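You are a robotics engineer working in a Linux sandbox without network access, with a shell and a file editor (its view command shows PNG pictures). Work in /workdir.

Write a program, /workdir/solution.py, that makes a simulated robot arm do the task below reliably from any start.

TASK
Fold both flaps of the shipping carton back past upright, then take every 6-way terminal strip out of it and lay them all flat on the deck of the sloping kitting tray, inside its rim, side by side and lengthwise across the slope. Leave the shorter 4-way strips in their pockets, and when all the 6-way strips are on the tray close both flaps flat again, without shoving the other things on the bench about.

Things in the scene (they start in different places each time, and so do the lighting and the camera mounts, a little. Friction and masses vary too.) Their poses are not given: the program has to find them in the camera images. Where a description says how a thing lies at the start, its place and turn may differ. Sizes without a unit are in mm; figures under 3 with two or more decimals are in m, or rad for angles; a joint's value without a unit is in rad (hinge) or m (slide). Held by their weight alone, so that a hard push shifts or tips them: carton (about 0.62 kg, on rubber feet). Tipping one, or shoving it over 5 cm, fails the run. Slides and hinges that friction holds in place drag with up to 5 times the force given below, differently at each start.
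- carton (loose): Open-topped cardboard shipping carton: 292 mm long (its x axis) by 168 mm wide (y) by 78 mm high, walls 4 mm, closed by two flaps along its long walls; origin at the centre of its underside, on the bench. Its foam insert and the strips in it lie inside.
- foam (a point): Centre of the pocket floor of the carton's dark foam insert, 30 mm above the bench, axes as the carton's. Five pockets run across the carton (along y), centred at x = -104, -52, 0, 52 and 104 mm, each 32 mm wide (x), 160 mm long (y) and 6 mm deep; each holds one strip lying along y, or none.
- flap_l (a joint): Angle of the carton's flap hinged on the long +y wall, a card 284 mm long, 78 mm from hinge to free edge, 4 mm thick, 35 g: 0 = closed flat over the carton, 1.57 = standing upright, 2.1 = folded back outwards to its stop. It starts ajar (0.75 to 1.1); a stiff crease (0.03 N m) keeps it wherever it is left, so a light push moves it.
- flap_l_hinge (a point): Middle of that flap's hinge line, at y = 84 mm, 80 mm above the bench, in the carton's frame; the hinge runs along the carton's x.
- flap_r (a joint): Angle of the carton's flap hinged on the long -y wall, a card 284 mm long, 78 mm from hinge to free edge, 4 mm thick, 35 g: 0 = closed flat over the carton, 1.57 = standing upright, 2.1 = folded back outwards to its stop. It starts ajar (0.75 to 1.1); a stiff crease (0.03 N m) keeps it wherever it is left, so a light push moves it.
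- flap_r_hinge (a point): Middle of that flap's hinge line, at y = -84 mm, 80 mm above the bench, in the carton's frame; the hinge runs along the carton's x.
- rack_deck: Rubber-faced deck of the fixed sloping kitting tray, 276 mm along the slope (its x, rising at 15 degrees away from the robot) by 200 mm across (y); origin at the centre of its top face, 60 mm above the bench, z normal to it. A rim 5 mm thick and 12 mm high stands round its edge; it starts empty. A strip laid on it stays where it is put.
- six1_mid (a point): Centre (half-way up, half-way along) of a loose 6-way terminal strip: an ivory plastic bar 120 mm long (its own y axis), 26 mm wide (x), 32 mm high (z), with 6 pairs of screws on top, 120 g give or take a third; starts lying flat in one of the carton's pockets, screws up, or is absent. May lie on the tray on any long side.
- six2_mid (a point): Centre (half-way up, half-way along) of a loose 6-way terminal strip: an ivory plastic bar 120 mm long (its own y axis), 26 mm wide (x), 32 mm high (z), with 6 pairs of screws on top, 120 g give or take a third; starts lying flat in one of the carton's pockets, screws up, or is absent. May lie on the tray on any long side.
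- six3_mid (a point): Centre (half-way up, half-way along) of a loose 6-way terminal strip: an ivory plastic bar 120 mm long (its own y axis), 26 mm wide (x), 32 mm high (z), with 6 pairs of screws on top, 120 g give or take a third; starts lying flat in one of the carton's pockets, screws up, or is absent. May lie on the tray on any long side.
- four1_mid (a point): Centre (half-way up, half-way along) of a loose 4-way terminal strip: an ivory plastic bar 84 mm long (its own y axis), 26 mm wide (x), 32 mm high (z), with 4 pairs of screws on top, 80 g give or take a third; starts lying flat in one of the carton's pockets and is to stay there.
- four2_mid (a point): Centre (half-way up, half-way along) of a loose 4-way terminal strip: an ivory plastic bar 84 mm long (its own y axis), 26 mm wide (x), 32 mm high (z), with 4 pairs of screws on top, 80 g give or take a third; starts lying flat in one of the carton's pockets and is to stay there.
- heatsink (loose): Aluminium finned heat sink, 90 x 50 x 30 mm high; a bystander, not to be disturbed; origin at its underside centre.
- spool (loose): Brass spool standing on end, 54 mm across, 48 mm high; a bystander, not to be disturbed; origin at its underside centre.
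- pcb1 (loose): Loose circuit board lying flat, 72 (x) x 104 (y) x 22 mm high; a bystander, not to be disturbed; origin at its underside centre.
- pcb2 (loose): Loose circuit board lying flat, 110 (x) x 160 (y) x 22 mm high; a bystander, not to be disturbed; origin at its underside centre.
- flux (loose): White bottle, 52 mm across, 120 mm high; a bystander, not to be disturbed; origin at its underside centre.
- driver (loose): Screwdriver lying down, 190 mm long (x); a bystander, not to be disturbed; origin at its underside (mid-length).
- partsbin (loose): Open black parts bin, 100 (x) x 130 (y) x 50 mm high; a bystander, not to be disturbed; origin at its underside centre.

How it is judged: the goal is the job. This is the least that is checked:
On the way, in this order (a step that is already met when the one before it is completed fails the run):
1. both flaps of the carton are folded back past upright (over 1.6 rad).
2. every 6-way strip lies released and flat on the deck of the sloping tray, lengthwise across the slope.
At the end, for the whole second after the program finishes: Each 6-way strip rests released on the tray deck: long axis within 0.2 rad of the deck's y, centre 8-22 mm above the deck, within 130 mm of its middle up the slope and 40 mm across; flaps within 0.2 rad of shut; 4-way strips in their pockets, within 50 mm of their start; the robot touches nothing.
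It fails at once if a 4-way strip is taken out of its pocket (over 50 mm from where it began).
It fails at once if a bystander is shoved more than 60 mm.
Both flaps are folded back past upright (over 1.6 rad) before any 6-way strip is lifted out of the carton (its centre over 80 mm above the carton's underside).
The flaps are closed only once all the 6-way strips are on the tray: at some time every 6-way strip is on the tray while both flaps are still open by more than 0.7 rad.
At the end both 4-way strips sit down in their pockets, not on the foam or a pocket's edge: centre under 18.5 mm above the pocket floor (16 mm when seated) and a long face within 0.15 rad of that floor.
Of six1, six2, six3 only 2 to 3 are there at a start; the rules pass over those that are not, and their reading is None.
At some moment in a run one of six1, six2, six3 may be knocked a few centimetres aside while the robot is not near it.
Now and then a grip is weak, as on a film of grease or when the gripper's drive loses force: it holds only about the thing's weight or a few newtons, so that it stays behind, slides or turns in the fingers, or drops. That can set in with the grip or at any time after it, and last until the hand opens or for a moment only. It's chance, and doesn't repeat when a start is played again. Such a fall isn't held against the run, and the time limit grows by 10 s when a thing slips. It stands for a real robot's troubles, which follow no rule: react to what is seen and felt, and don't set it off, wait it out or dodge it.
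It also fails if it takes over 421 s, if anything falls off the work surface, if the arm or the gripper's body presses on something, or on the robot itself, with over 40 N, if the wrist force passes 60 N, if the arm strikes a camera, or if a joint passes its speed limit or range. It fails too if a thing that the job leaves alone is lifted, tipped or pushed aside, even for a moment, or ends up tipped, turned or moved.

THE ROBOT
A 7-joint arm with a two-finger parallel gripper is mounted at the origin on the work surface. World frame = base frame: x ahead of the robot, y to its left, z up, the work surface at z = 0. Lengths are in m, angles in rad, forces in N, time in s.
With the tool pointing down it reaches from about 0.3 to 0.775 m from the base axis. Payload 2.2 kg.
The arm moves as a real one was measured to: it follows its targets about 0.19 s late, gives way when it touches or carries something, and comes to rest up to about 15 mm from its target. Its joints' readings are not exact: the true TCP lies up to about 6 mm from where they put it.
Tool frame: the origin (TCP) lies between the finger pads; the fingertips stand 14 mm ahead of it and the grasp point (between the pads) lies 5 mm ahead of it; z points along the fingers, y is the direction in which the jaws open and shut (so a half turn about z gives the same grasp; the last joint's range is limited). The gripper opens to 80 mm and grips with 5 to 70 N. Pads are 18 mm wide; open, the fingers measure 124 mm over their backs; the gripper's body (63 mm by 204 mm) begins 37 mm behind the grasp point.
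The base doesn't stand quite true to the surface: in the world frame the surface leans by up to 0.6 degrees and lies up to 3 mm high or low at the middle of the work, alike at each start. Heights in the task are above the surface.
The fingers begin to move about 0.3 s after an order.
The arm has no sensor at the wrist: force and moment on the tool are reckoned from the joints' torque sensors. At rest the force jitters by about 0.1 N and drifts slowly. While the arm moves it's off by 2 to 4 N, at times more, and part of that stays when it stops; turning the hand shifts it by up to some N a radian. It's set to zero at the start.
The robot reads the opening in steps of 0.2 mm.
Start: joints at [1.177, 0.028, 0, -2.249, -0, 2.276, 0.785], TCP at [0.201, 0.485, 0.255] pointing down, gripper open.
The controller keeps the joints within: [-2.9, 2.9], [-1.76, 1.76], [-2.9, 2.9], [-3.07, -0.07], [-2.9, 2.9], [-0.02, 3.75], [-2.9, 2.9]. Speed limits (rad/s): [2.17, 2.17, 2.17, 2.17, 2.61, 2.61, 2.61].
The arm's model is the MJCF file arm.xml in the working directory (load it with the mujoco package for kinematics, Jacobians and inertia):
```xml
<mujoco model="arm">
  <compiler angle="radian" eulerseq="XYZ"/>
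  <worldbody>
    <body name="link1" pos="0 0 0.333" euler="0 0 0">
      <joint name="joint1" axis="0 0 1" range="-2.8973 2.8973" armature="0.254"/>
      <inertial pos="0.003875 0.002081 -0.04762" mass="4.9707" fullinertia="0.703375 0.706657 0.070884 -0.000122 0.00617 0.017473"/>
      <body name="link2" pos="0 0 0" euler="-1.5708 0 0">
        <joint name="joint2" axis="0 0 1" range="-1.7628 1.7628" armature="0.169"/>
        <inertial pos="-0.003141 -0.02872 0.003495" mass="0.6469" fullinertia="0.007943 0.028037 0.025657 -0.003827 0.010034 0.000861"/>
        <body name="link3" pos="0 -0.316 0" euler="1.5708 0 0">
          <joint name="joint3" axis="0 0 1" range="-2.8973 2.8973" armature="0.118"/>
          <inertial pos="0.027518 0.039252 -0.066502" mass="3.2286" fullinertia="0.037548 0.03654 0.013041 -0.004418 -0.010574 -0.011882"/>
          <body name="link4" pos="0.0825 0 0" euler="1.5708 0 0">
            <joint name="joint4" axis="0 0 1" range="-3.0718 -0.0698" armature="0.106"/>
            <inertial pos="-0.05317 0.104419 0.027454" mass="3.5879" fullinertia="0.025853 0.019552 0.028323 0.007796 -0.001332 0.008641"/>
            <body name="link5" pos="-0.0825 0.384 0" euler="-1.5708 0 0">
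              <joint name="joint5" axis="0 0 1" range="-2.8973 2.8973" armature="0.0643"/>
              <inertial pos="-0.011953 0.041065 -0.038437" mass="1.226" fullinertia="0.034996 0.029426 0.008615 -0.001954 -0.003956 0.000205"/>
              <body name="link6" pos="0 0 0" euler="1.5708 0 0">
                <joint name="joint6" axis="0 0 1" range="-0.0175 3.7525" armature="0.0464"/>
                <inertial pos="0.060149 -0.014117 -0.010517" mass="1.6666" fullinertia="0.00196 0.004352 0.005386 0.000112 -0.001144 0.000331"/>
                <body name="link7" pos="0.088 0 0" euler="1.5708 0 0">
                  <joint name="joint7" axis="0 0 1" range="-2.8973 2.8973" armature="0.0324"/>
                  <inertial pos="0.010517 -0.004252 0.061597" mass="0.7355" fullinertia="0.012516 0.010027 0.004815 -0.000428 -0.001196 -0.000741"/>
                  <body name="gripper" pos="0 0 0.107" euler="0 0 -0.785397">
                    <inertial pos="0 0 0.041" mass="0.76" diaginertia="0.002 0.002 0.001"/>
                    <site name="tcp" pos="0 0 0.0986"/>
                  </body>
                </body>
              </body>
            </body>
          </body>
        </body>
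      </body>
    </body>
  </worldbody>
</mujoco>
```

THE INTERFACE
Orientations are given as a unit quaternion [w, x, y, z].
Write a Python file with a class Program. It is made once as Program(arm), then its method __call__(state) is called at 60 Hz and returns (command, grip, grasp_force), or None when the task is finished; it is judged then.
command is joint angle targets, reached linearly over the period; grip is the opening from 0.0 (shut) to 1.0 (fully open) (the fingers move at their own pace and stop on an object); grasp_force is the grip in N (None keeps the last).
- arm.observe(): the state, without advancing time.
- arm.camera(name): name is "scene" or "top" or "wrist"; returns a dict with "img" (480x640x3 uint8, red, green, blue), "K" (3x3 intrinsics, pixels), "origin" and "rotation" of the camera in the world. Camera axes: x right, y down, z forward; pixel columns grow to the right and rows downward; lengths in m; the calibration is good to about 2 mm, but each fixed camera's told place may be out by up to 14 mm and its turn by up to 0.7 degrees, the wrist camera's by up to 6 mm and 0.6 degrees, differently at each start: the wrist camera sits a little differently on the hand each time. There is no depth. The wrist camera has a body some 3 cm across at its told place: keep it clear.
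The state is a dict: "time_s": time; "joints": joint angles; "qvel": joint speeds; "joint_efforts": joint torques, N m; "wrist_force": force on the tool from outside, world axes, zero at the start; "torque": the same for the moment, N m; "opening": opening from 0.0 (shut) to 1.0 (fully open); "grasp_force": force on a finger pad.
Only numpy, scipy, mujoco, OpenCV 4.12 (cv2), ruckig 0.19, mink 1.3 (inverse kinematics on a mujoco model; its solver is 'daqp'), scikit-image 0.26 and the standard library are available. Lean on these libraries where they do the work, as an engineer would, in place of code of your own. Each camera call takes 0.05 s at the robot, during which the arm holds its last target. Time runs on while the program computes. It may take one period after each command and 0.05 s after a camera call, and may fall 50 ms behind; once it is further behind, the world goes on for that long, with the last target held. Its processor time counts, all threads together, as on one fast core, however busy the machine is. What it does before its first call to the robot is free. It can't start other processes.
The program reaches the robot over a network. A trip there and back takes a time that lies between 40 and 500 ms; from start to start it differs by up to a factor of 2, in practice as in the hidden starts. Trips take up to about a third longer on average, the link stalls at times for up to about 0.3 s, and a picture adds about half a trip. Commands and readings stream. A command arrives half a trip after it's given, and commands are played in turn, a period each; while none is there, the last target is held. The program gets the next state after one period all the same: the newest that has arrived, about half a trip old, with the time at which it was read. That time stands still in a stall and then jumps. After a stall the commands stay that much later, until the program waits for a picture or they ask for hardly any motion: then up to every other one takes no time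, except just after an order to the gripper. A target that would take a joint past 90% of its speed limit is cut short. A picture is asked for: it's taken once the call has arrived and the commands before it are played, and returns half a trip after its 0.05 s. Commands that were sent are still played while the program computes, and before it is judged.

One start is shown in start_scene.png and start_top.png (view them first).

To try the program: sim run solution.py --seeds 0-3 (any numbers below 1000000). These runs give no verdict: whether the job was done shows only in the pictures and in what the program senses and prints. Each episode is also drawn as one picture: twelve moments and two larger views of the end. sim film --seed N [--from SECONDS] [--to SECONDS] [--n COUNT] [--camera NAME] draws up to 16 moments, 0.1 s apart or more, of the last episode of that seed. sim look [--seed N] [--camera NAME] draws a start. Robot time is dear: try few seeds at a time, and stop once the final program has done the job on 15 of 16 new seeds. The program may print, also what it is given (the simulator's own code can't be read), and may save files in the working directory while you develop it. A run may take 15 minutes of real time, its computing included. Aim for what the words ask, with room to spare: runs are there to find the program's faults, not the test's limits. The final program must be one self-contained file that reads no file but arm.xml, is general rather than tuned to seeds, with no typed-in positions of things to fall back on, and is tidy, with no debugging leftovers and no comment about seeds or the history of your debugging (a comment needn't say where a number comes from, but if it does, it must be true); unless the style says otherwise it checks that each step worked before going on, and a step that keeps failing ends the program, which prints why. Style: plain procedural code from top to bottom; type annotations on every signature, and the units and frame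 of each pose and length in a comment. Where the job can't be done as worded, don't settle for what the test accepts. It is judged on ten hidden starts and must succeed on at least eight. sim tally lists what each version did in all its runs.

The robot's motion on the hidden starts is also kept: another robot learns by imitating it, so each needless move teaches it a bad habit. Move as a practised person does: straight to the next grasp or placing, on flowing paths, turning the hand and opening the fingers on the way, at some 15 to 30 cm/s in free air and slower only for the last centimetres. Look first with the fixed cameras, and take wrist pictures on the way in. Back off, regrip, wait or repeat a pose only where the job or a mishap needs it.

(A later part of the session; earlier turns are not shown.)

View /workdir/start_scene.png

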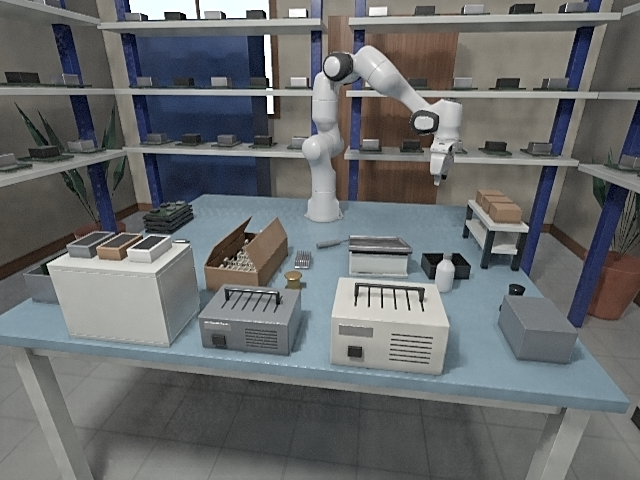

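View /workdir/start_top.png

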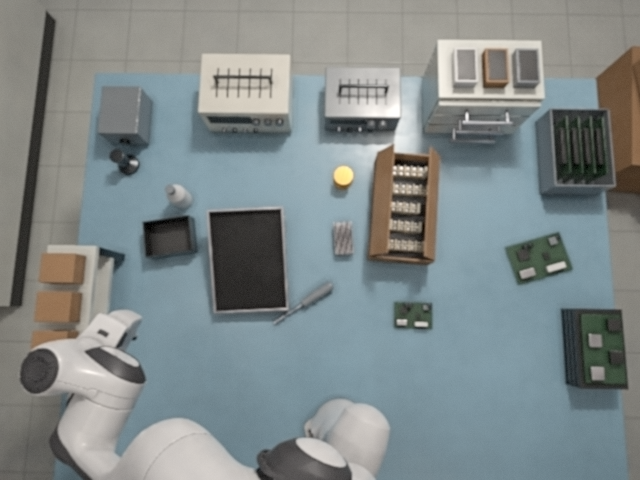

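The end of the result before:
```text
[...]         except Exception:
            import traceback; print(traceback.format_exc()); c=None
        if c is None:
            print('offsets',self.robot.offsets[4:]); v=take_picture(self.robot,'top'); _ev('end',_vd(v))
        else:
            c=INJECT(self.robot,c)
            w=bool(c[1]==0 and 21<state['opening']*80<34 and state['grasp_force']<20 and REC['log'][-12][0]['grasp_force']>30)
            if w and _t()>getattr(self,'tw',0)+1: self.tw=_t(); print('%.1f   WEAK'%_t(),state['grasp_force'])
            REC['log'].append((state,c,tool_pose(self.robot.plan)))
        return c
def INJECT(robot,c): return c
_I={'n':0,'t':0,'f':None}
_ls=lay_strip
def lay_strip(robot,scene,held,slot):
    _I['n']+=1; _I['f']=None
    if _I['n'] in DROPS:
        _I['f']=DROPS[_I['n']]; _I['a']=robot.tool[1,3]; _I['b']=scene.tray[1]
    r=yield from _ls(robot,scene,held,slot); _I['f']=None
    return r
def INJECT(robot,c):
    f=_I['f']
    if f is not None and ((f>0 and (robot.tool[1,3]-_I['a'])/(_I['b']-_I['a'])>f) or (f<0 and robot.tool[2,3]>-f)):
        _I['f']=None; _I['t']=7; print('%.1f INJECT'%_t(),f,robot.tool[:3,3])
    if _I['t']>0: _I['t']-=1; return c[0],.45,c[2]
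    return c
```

```bash
cd /workdir && (cat solution.py hook.py inj.py; echo "DROPS={1:.3,3:.7}") > devi.py && sim run devi.py --seeds 20-21 > o.txt; grep -vE "wait| tray \[| carton \[" o.txt
```

```text
seed 20: ran (53.73 s, 1.05 s of it while the program computed)
  peaks (forces smoothed over 0.04 s; joint_speed as a share of its limit): {'wrist_N': 13.33, 'joint_speed': 0.44}
  printed:
    rec 5b142f
    7.0   move ok=True dF 11.2
    10.3 C4(-1 -6 46|-0.03 0.00) C4(104 -2 46|-0.03 0.00) C6(-105 2 46|0.00 0.00) C6(52 -0 46|0.00 0.00)
       grasp tip [-0.  0. -5.] axis [-0.  0. -1.] gap 0.036
    13.9 INJECT 0.3 [ 0.6   -0.128  0.21 ]
    14.5   WEAK 0.0
    15.1   move ok=False dF 4.8
    the strip slipped out of the fingers; going back for it
    17.0 C6(-18 249 16|0.31 0.00)
    18.3 C6(-18 250 16|0.30 0.00)
       grasp tip [-0. -0. -5.] axis [ 0. -0. -1.] gap 0.036
    20.9   WEAK 17.105266749858856
       held turn 0.15
       slot 0.040 wanted 0.040
    25.0   move ok=False dF 44.2
    28.6 C4(-1 -3 46|-0.04 0.00) C6(-104 4 46|-0.01 0.00)
       grasp tip [-1.  0.  2.] axis [-0.  0. -1.] gap 0.034
    32.7 INJECT 0.7 [0.564 0.067 0.24 ]
    33.3   WEAK 3.29288262873888
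    the strip slipped out of the fingers; going back for it
    35.6 T4(35 -15 15|0.07 0.00) T4s(72 -53 13|0.73 0.00)
    37.2 T4s(72 -67 13|0.76 0.00) T6(40 -7 15|0.06 -0.00)
    38.8 T4(80 -69 15|0.74 -0.00) T6(43 -6 15|0.06 -0.00)
    40.8 
    43.0 C4(-1 -5 46|-0.01 0.00) C4(104 -2 46|-0.01 0.00)
    46.6 T4(45 -9 15|0.07 0.00)
    49.2 
    51.8 
    stopped: a 6-way strip is missing and nowhere to be seen
    offsets [-0.014  0.011  0.028]
seed 21: ran (85.08 s, 2.93 s of it while the program computed)
  peaks (forces smoothed over 0.04 s; joint_speed as a share of its limit): {'wrist_N': 36.67, 'joint_speed': 0.88}
  printed:
    rec 61b709
    6.9   move ok=True dF 8.3
    8.5 C4(104 7 46|0.02 0.00) C4(52 -1 46|0.00 0.00) C6(-103 -6 46|-0.02 0.00) C6(-52 9 46|0.00 0.00)
       grasp tip [-0.  0. -5.] axis [ 0.     0.1   -0.995] gap 0.034
    11.9 INJECT 0.3 [0.486 0.118 0.206]
    13.0   move ok=False dF 5.0
    the strip slipped out of the fingers; going back for it
    14.7 C4(-101 -26 46|-0.03 0.00)
    16.1 C4(107 6 46|0.01 0.00) C4(55 -1 46|0.00 0.00) C6(-101 -7 46|-0.02 0.00) C6s(-48 -252 13|1.41 -0.00)
    18.0 C6(-46 -247 13|1.38 -0.02)
       grasp tip [ -0. -48.  -2.] axis [ 0.     0.343 -0.939] gap 0.048
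    22.2   move ok=False dF 17.1
    no firm hold on the strip; trying again
    26.3   move ok=True dF 15.9
    26.7 C6(-46 -244 16|1.38 0.00)
       grasp tip [  0. -48.  -2.] axis [ 0.     0.343 -0.939] gap 0.048
    31.2   move ok=False dF 35.5
    no firm hold on the strip; trying again
    35.3   move ok=True dF 37.4
    35.8 C6(-46 -241 16|1.45 0.00)
       grasp tip [ 0. -0. -2.] axis [ 0. -0. -1.] gap 0.048
    39.1   move ok=False dF 28.8
    no firm hold on the strip; trying again
    41.6   move ok=True dF 15.5
    42.0 
    43.7 
    45.8 C6(-99 -7 46|-0.02 0.00)
    47.9 C4(54 -2 46|-0.02 0.00) C6s(-116 -11 43|0.01 -0.00)
       grasp tip [-0. -0. -5.] axis [-0. -0. -1.] gap 0.054
    49.5   move ok=False dF 52.7
    no firm hold on the strip; trying again
    50.5   move ok=True dF 22.6
    51.0 C4(53 -1 46|-0.02 0.00) C6(-100 -8 46|-0.02 0.00) C6s(-53 -6 48|-0.01 0.01)
       grasp tip [-1. -0.  2.] axis [ 0. -0. -1.] gap 0.034
       held turn 0.15
       slot -0.020 wanted -0.020
    57.4   move ok=False dF 16.4
    59.8 
    61.2 T6(-17 -1 15|-0.01 0.00)
    62.8 C4(-52 -25 46|0.01 -0.00) C4(106 5 46|-0.01 0.00) C4(55 -2 46|0.02 0.00) T6(-17 -0 15|-0.01 -0.00)
    64.5 T6(-18 -0 15|-0.01 0.00)
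    66.4 C4(104 7 46|0.01 0.00) C4(52 -0 46|-0.00 0.00) C6s(-52 -6 43|0.00 -0.00)
    67.9 C4(104 7 46|0.01 0.00) C4(52 -1 46|0.00 0.00) C6s(-51 -8 43|-0.00 -0.00)
       grasp tip [ 0. -0. -5.] axis [ 0. -0. -1.] gap 0.054
    72.3 INJECT 0.7 [ 0.597 -0.002  0.225]
    the strip slipped out of the fingers; going back for it
    74.5 T6(-61 -0 15|-0.10 0.00) T6s(-32 0 12|-0.11 -0.00)
    75.8 T6(-60 0 15|-0.10 0.00) T6s(-31 1 12|-0.11 -0.00)
    done: 2 strips are on the tray and the carton is closed
    offsets [ 0.024 -0.003  0.021]
seed 20 drawn, picture: /workdir/pics/film_40_20.png
seed 21 drawn, picture: /workdir/pics/film_40_21.png
2 run
```

```bash
cd /workdir && cat multi.py show.py tr.py; OMP_NUM_THREADS=1 python multi.py 5b142f,18.3,23.5,35.6,37.2,38.8,46.6; python tr.py 5b142f 19.5 26.5 0.2
```

View /workdir/pics/film_40_20.png

View /workdir/m.png

```text
import sys,numpy as np,cv2,solution as S,rec,viz
L=[]; mask='m' in sys.argv
for a in sys.argv[1:]:
    if a=='m': continue
    f,*ts=a.split(','); ev=[e for e in rec.load(f)['ev'] if e[0]=='strips']
    for t in ts:
        d=min(ev,key=lambda e:abs(e[1]-float(t)))[2]; v=S.View(**d[0]); im=v.img.copy() if not mask else np.dstack([S.ivory(v)*255]*3).astype(np.uint8)
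        viz.wire(im,v,[S.box(s.pose,*s.size) for s in S.find_strips(v,S.Scene(d[1],d[2],0),d[3])],(0,255,0)); cv2.putText(im,f+' '+t,(5,20),0,.7,(255,0,0),2); L.append(im)
n=4 if len(L)>9 else 3; L+=[L[0]*0]*(-len(L)%n)
M=np.vstack([np.hstack(L[i:i+n]) for i in range(0,len(L),n)]); cv2.imwrite('m.png',cv2.resize(M,None,fx=3/n,fy=3/n,interpolation=cv2.INTER_AREA)[...,::-1])
import sys,pickle,numpy as np,cv2,solution as S,viz
R=__import__('rec').load(sys.argv[1]); t0,t1=map(float,sys.argv[2:4]) if len(sys.argv)>3 else (1,1e9); mask=len(sys.argv)>4
ims={}
for k,t,d in R['ev']:
    if k=='move' or not t0<=t<=t1: continue
    v=S.View(**d[0]); key=round(t,1)
    if key not in ims:
        ims[key]=v.img.copy() if not mask else np.dstack([S.ivory(v)*255]*3).astype(np.uint8); cv2.putText(ims[key],str(key),(5,20),0,.7,(255,0,0),2)
    im=ims[key]
    if k=='strips': viz.wire(im,v,[S.box(p,*s) for p,s in d[4]],(0,255,0))
    if k=='tray': viz.wire(im,v,[S.box(S.deck_pose(d[1])@S.pose(z=.012),.266,.19,0)]+v.hand[2:],(255,0,0))
    if k=='carton': viz.wire(im,v,S.carton_boxes(d[1])[2::3],(0,0,255))
L=list(ims.values()); n=4 if len(L)>9 else 3; L+=[L[0]*0]*(-len(L)%n)
M=np.vstack([np.hstack(L[i:i+n]) for i in range(0,len(L),n)]); cv2.imwrite('m.png',cv2.resize(M,None,fx=3/n,fy=3/n,interpolation=cv2.INTER_AREA)[...,::-1])
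import sys,pickle,numpy as np
from t1 import fk
R=__import__('rec').load(sys.argv[1]); t0,t1=map(float,sys.argv[2:4]); n=int(sys.argv[4])
for s,c,T in R['log'][::n]:
    if t0<=s['time_s']<=t1: print('%.2f'%s['time_s'],(T[:3,3]*1e3).round(1),(fk(s['joints'])[:3,3]*1e3).round(1),'gap %.1f/%.0f grip %.1f'%(s['opening']*80,c[1]*80,s['grasp_force']),s['wrist_force'].round(1))
Traceback (most recent call last):
  File "/workdir/tr.py", line 3, in <module>
    R=__import__('rec').load(sys.argv[1]); t0,t1=map(float,sys.argv[2:4]); n=int(sys.argv[4])
                                                                             ~~~^^^^^^^^^^^^^
ValueError: invalid literal for int() with base 10: '0.2'
```

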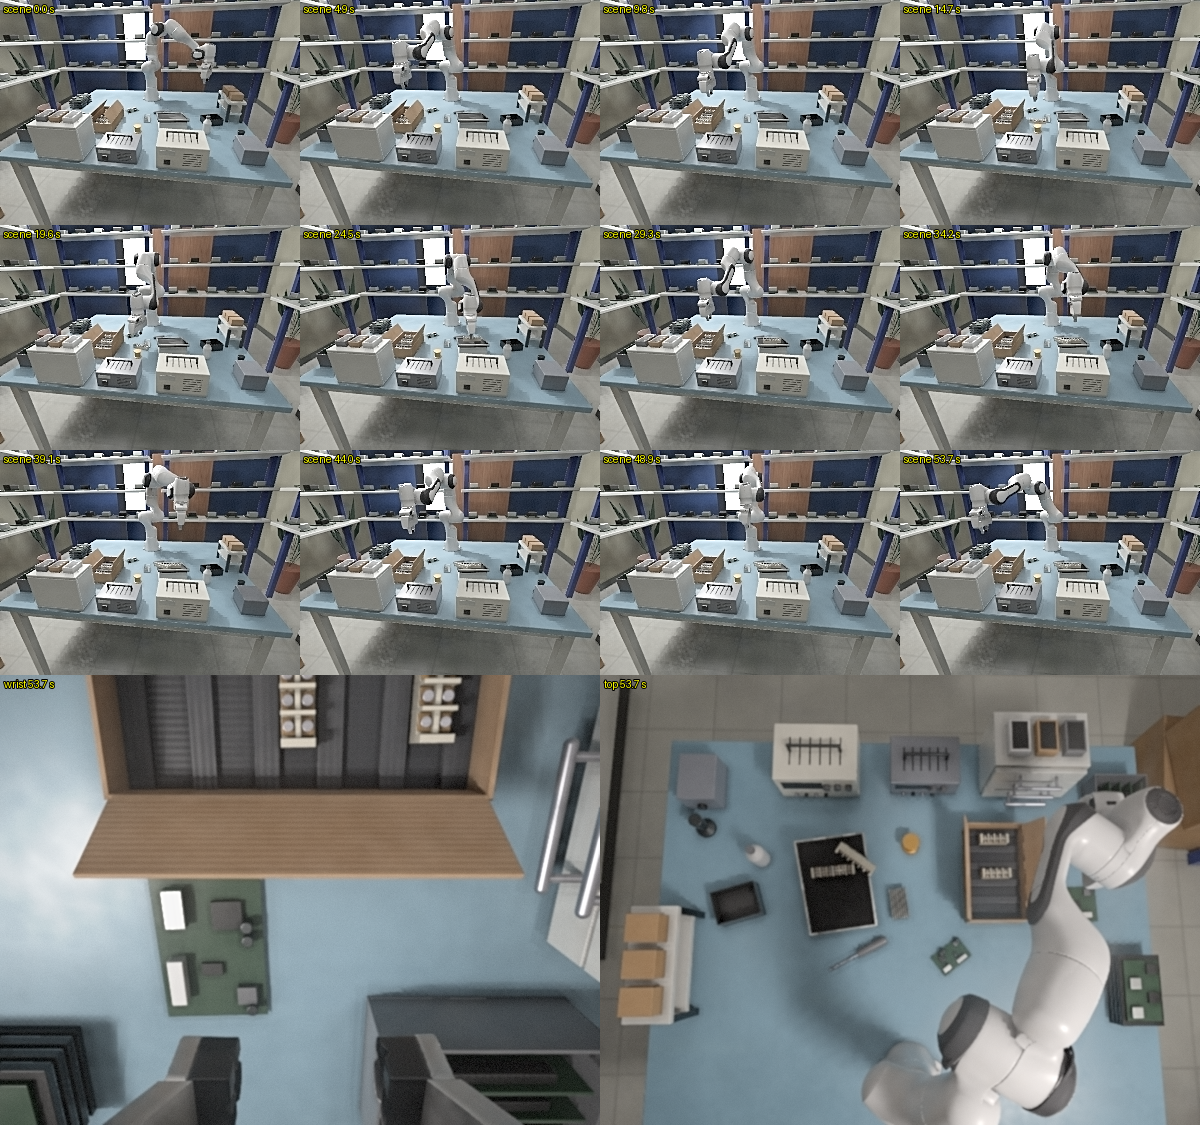

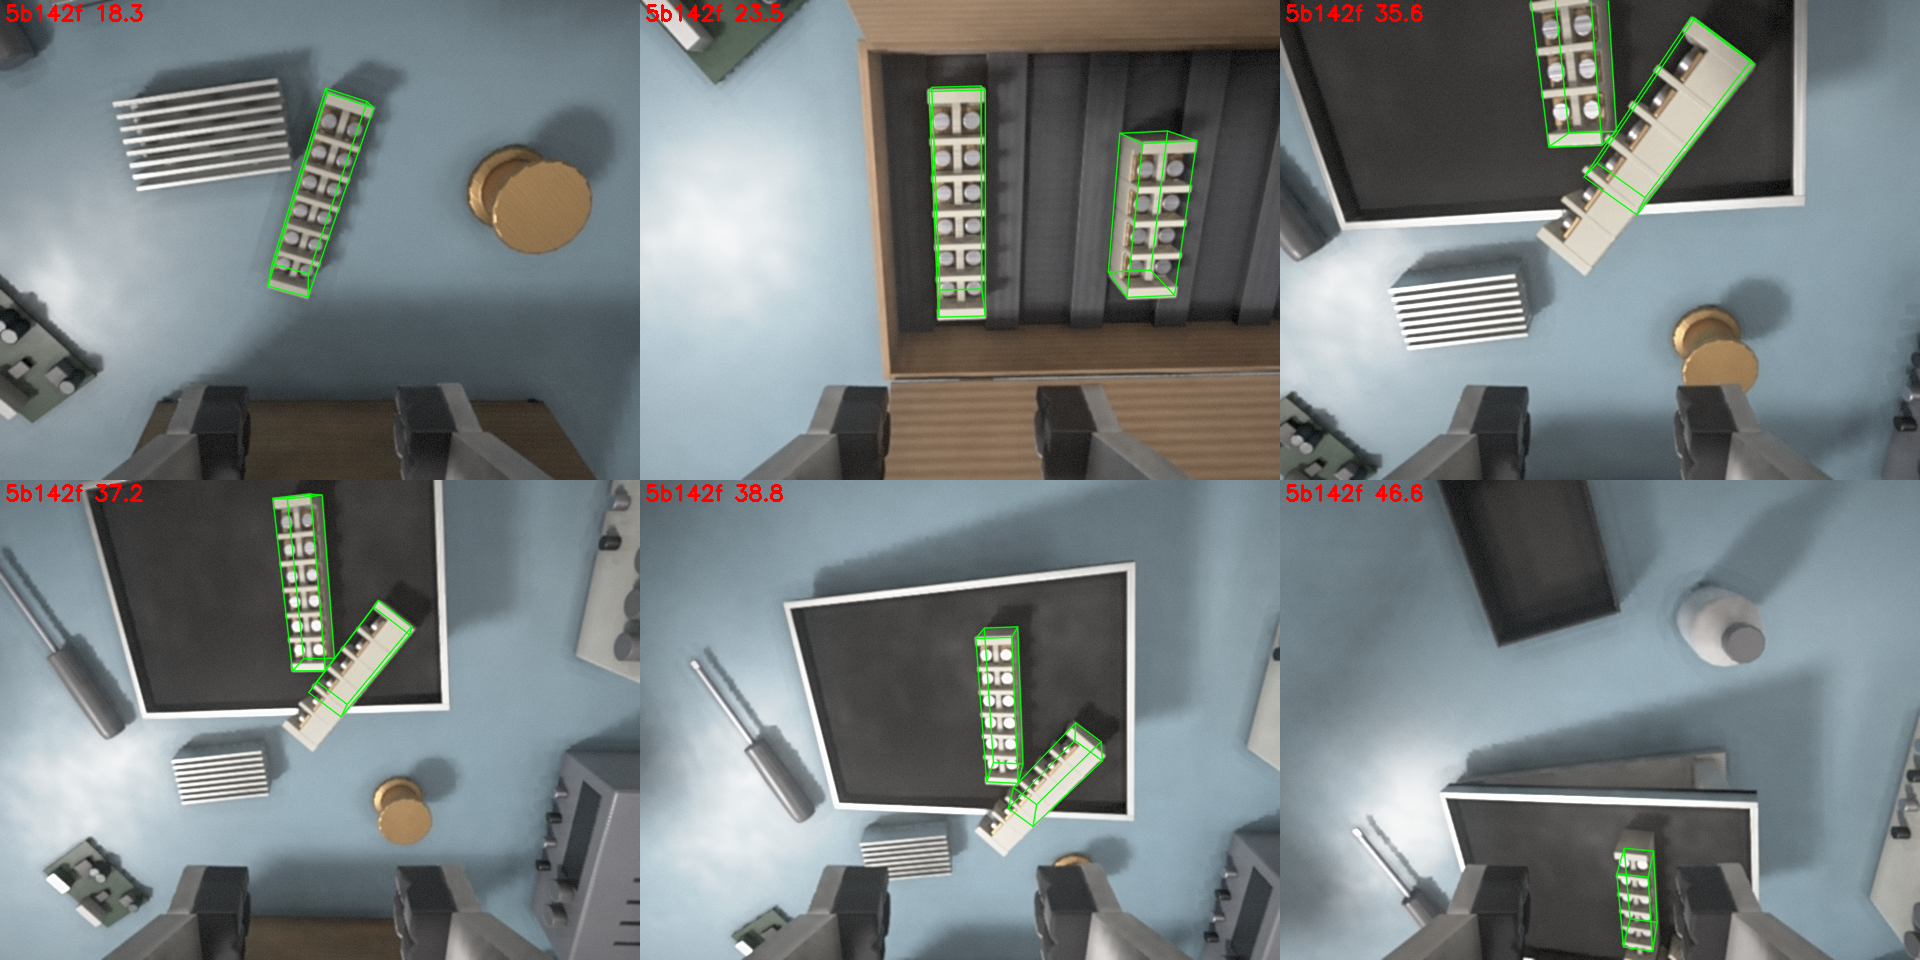

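```bash
cd /workdir && python tr.py 5b142f 23.5 26 5;  python tr.py 61b709 19 23 8; OMP_NUM_THREADS=1 python multi.py 61b709,16.1,18,26.7,35.8,42,45.8,47.9,51,59.8,61.2,66.4,75.8
```

View /workdir/m.png

```text
23.50 [559.6 214.2 217.6] [557.3 214.1 232.1] gap 25.5/0 grip 40.0 [-2.2 -0.4 -0.7]
23.59 [558.5 212.6 199.2] [557.3 214.1 232.1] gap 25.5/0 grip 40.0 [-2.3 -0.5 -0.8]
23.65 [557.4 210.9 178. ] [557.3 214.1 232.1] gap 25.5/0 grip 40.0 [-2.2 -0.4 -0.9]
23.75 [556.7 209.4 159.1] [557.3 214.1 231.6] gap 25.5/0 grip 40.0 [-2.3  0.3 -0.8]
23.81 [556.9 208.6 144.9] [557.8 214.3 230.1] gap 25.5/0 grip 40.0 [-2.3 -0.2 -0.3]
23.92 [558.  208.5 135.4] [558.4 214.2 220.2] gap 25.5/0 grip 40.0 [-2.9  0.1  1.3]
23.99 [559.6 208.7 128.5] [557.9 213.1 206.1] gap 25.5/0 grip 40.0 [-2.6 -0.3  0.3]
24.07 [561.3 209.  122. ] [556.6 211.3 185.5] gap 25.5/0 grip 40.0 [-2.9  0.1  0.5]
24.18 [563.  209.3 115.8] [554.8 208.7 159.9] gap 25.5/0 grip 40.0 [-1.1 -2.4 -1.5]
24.24 [564.4 209.5 110.5] [554.2 207.2 145.7] gap 25.5/0 grip 40.0 [-0.9 -0.3 -0.8]
24.33 [565.4 209.7 106.6] [553.8 205.7 131.6] gap 25.5/0 grip 40.0 [-2.8 -0.1 -1.5]
24.42 [566.1 209.8 103.9] [555.1 205.5 123.7] gap 25.5/0 grip 40.0 [-4.4 -0.1 -1.4]
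24.50 [566.7 209.9 101.8] [557.3 206.1 118.3] gap 25.5/0 grip 40.0 [-3.6  0.5 -0.7]
24.57 [567.1 209.9 100.2] [559.4 206.7 114. ] gap 25.5/0 grip 40.0 [-4.5  0.3 -0.7]
24.67 [567.4 210.   99.1] [561.2 207.3 109.2] gap 25.5/0 grip 40.0 [-3.3  0.2 -1.1]
24.73 [567.5 210.   98.6] [562.2 207.5 106. ] gap 25.5/36 grip 40.0 [-2.7 -1.1 -0.3]
24.82 [567.6 210.   98.5] [562.9 207.6 102.9] gap 25.5/36 grip 40.0 [-26.9  -8.   35.2]
24.92 [567.6 210.   98.5] [563.4 207.8 103.2] gap 25.5/36 grip 40.0 [-10.   -2.8   6.1]
25.00 [567.6 210.   98.5] [563.5 207.8 103.2] gap 25.5/36 grip 40.0 [-10.2  -2.7   6. ]
25.08 [567.6 210.   98.5] [563.5 207.8 103.2] gap 25.5/36 grip 40.0 [-9.9 -2.6  5.3]
25.17 [567.6 210.   98.5] [563.5 207.8 103.2] gap 25.5/36 grip 40.0 [-9.8 -2.4  4.9]
25.24 [567.6 210.   98.5] [563.5 207.8 103.2] gap 25.5/36 grip 40.0 [-8.6 -1.6  4.7]
25.30 [567.6 210.   98.5] [563.5 207.8 103.2] gap 25.5/36 grip 40.0 [-8.5 -1.7  4.8]
25.39 [567.6 210.   98.5] [563.5 207.9 103.1] gap 27.2/36 grip 0.2 [-4.1 -0.5  0.2]
25.50 [567.5 210.   98.7] [564.4 207.8 101.4] gap 34.4/36 grip 0.0 [-4.2 -0.9  0.9]
25.57 [567.  209.9 100.8] [564.9 207.6  99.9] gap 35.6/36 grip 0.0 [-3.5 -0.8  0.3]
25.67 [565.  209.6 108.2] [565.3 207.5  98.6] gap 36.1/36 grip 0.0 [-3.  -0.8 -0.2]
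25.74 [561.2 209.  122.5] [565.5 207.5  98.1] gap 36.1/36 grip 0.0 [-3.1 -0.7  0.1]
25.83 [556.  208.1 142.1] [565.7 207.6  98. ] gap 36.1/36 grip 0.0 [-2.8 -1.   0.2]
25.90 [550.4 206.7 163.2] [565.8 207.7  98.1] gap 36.1/36 grip 0.0 [-2.7 -1.   0.3]
26.00 [544.9 202.3 181.5] [565.9 207.8  98.4] gap 36.1/36 grip 0.0 [-3.1 -1.6 -0.9]
19.02 [360.6 -35.3 199.2] [399.1 -49.2 208.1] gap 47.9/48 grip 0.0 [ 4.1  0.1 -0.1]
19.15 [349.4 -32.  197.2] [386.9 -45.1 206.8] gap 48.1/48 grip 0.0 [ 2.8  1.1 -0.4]
19.28 [339.7 -29.  195.5] [374.6 -40.8 205.4] gap 48.1/48 grip 0.0 [2.9 0.6 1. ]
19.41 [338.2 -26.6 195.2] [363.4 -37.  204. ] gap 48.1/48 grip 0.0 [3.6 0.3 1. ]
19.53 [336.3 -24.1 194.3] [362.1 -32.6 211.5] gap 48.1/48 grip 0.0 [ 1.  -0.6 -0.4]
19.68 [334.6 -22.4 191.4] [369.4 -28.8 230.3] gap 48.1/48 grip 0.0 [ 4.1 -1.1  2.4]
19.82 [331.3 -22.1 188.6] [363.4 -25.6 228.1] gap 48.1/48 grip 0.0 [ 3.4 -0.   0.9]
19.93 [325.6 -22.3 186.3] [358.2 -23.3 222.8] gap 48.1/48 grip 0.0 [ 3.  -1.  -0.2]
20.07 [321.7 -22.5 184.7] [352.4 -23.  215.2] gap 48.1/48 grip 0.0 [ 2.6 -1.4  1.1]
20.22 [319.2 -22.9 179.2] [348.1 -24.5 209. ] gap 48.1/48 grip 0.0 [ 2.1 -0.4  0.9]
20.34 [319.8 -25.  165.6] [344.7 -28.4 207.2] gap 48.1/48 grip 0.0 [ 2.5 -1.2 -0.7]
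20.48 [327.3 -28.6 145.9] [340.1 -32.5 206. ] gap 48.1/48 grip 0.0 [ 2.9 -1.   0.5]
20.61 [333.8 -31.6 129.7] [336.2 -30.6 199.9] gap 48.1/48 grip 0.0 [ 2.9 -2.   2.8]
20.75 [337.6 -33.4 119. ] [329.9 -21.6 179.9] gap 48.1/48 grip 0.0 [ 0.5 -1.   2.5]
20.88 [341.5 -35.4 108.4] [328.9 -23.5 153.4] gap 48.1/48 grip 0.0 [ 0.7 -1.4  1.6]
21.02 [346.  -37.6  96.3] [332.3 -29.5 132.3] gap 48.1/48 grip 0.0 [1.4 1.3 1.1]
21.12 [350.8 -40.   83.2] [335.7 -32.7 121.4] gap 48.1/48 grip 0.0 [ 2.3 -0.7  1.7]
21.28 [355.7 -42.6  69.6] [340.7 -35.4 108.6] gap 48.1/48 grip 0.0 [ 2.1 -0.1  1.9]
21.42 [359.7 -44.8  58.1] [345.3 -37.2  97.1] gap 48.1/48 grip 0.0 [ 0.9 -0.9  1.8]
21.53 [361.7 -46.   52.2] [349.5 -38.   86.5] gap 48.1/48 grip 0.0 [ 1.  -0.1  1.7]
21.68 [363.5 -47.   47.2] [355.5 -40.4  71.7] gap 48.1/48 grip 0.0 [ 2.  -0.5  2.2]
21.82 [365.4 -48.   42.2] [360.  -42.7  60.1] gap 48.1/48 grip 0.0 [ 0.9 -1.3  0.5]
21.94 [367.2 -48.9  37.2] [362.1 -44.2  53.8] gap 48.1/48 grip 0.0 [ 2.4 -0.7  1.2]
22.08 [368.7 -49.7  33.1] [364.1 -44.9  52.3] gap 48.1/48 grip 2.3 [ 1.5 -1.1  5.5]
22.21 [369.2 -50.   31.7] [365.8 -45.6  51.9] gap 48.1/48 grip 5.4 [-1.1 -0.5 10.4]
22.35 [369. -50.  32.] [368.  -46.3  51.7] gap 47.9/48 grip 7.8 [-2.6 -0.8 14.5]
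22.48 [366.4 -48.7  39. ] [370.  -47.1  51.7] gap 47.9/48 grip 7.9 [-1.5 -0.6 14.7]
22.61 [357.8 -44.4  61.6] [371.4 -47.6  51.8] gap 47.9/48 grip 7.7 [-2.9  0.8 15.4]
22.75 [345.6 -38.3  93.7] [372.  -47.9  51.9] gap 48.1/48 grip 6.5 [-1.2  0.9 14. ]
22.88 [333.7 -32.7 124. ] [370.1 -47.4  53.7] gap 48.1/48 grip 0.0 [ 3.8 -0.  -0.3]
```

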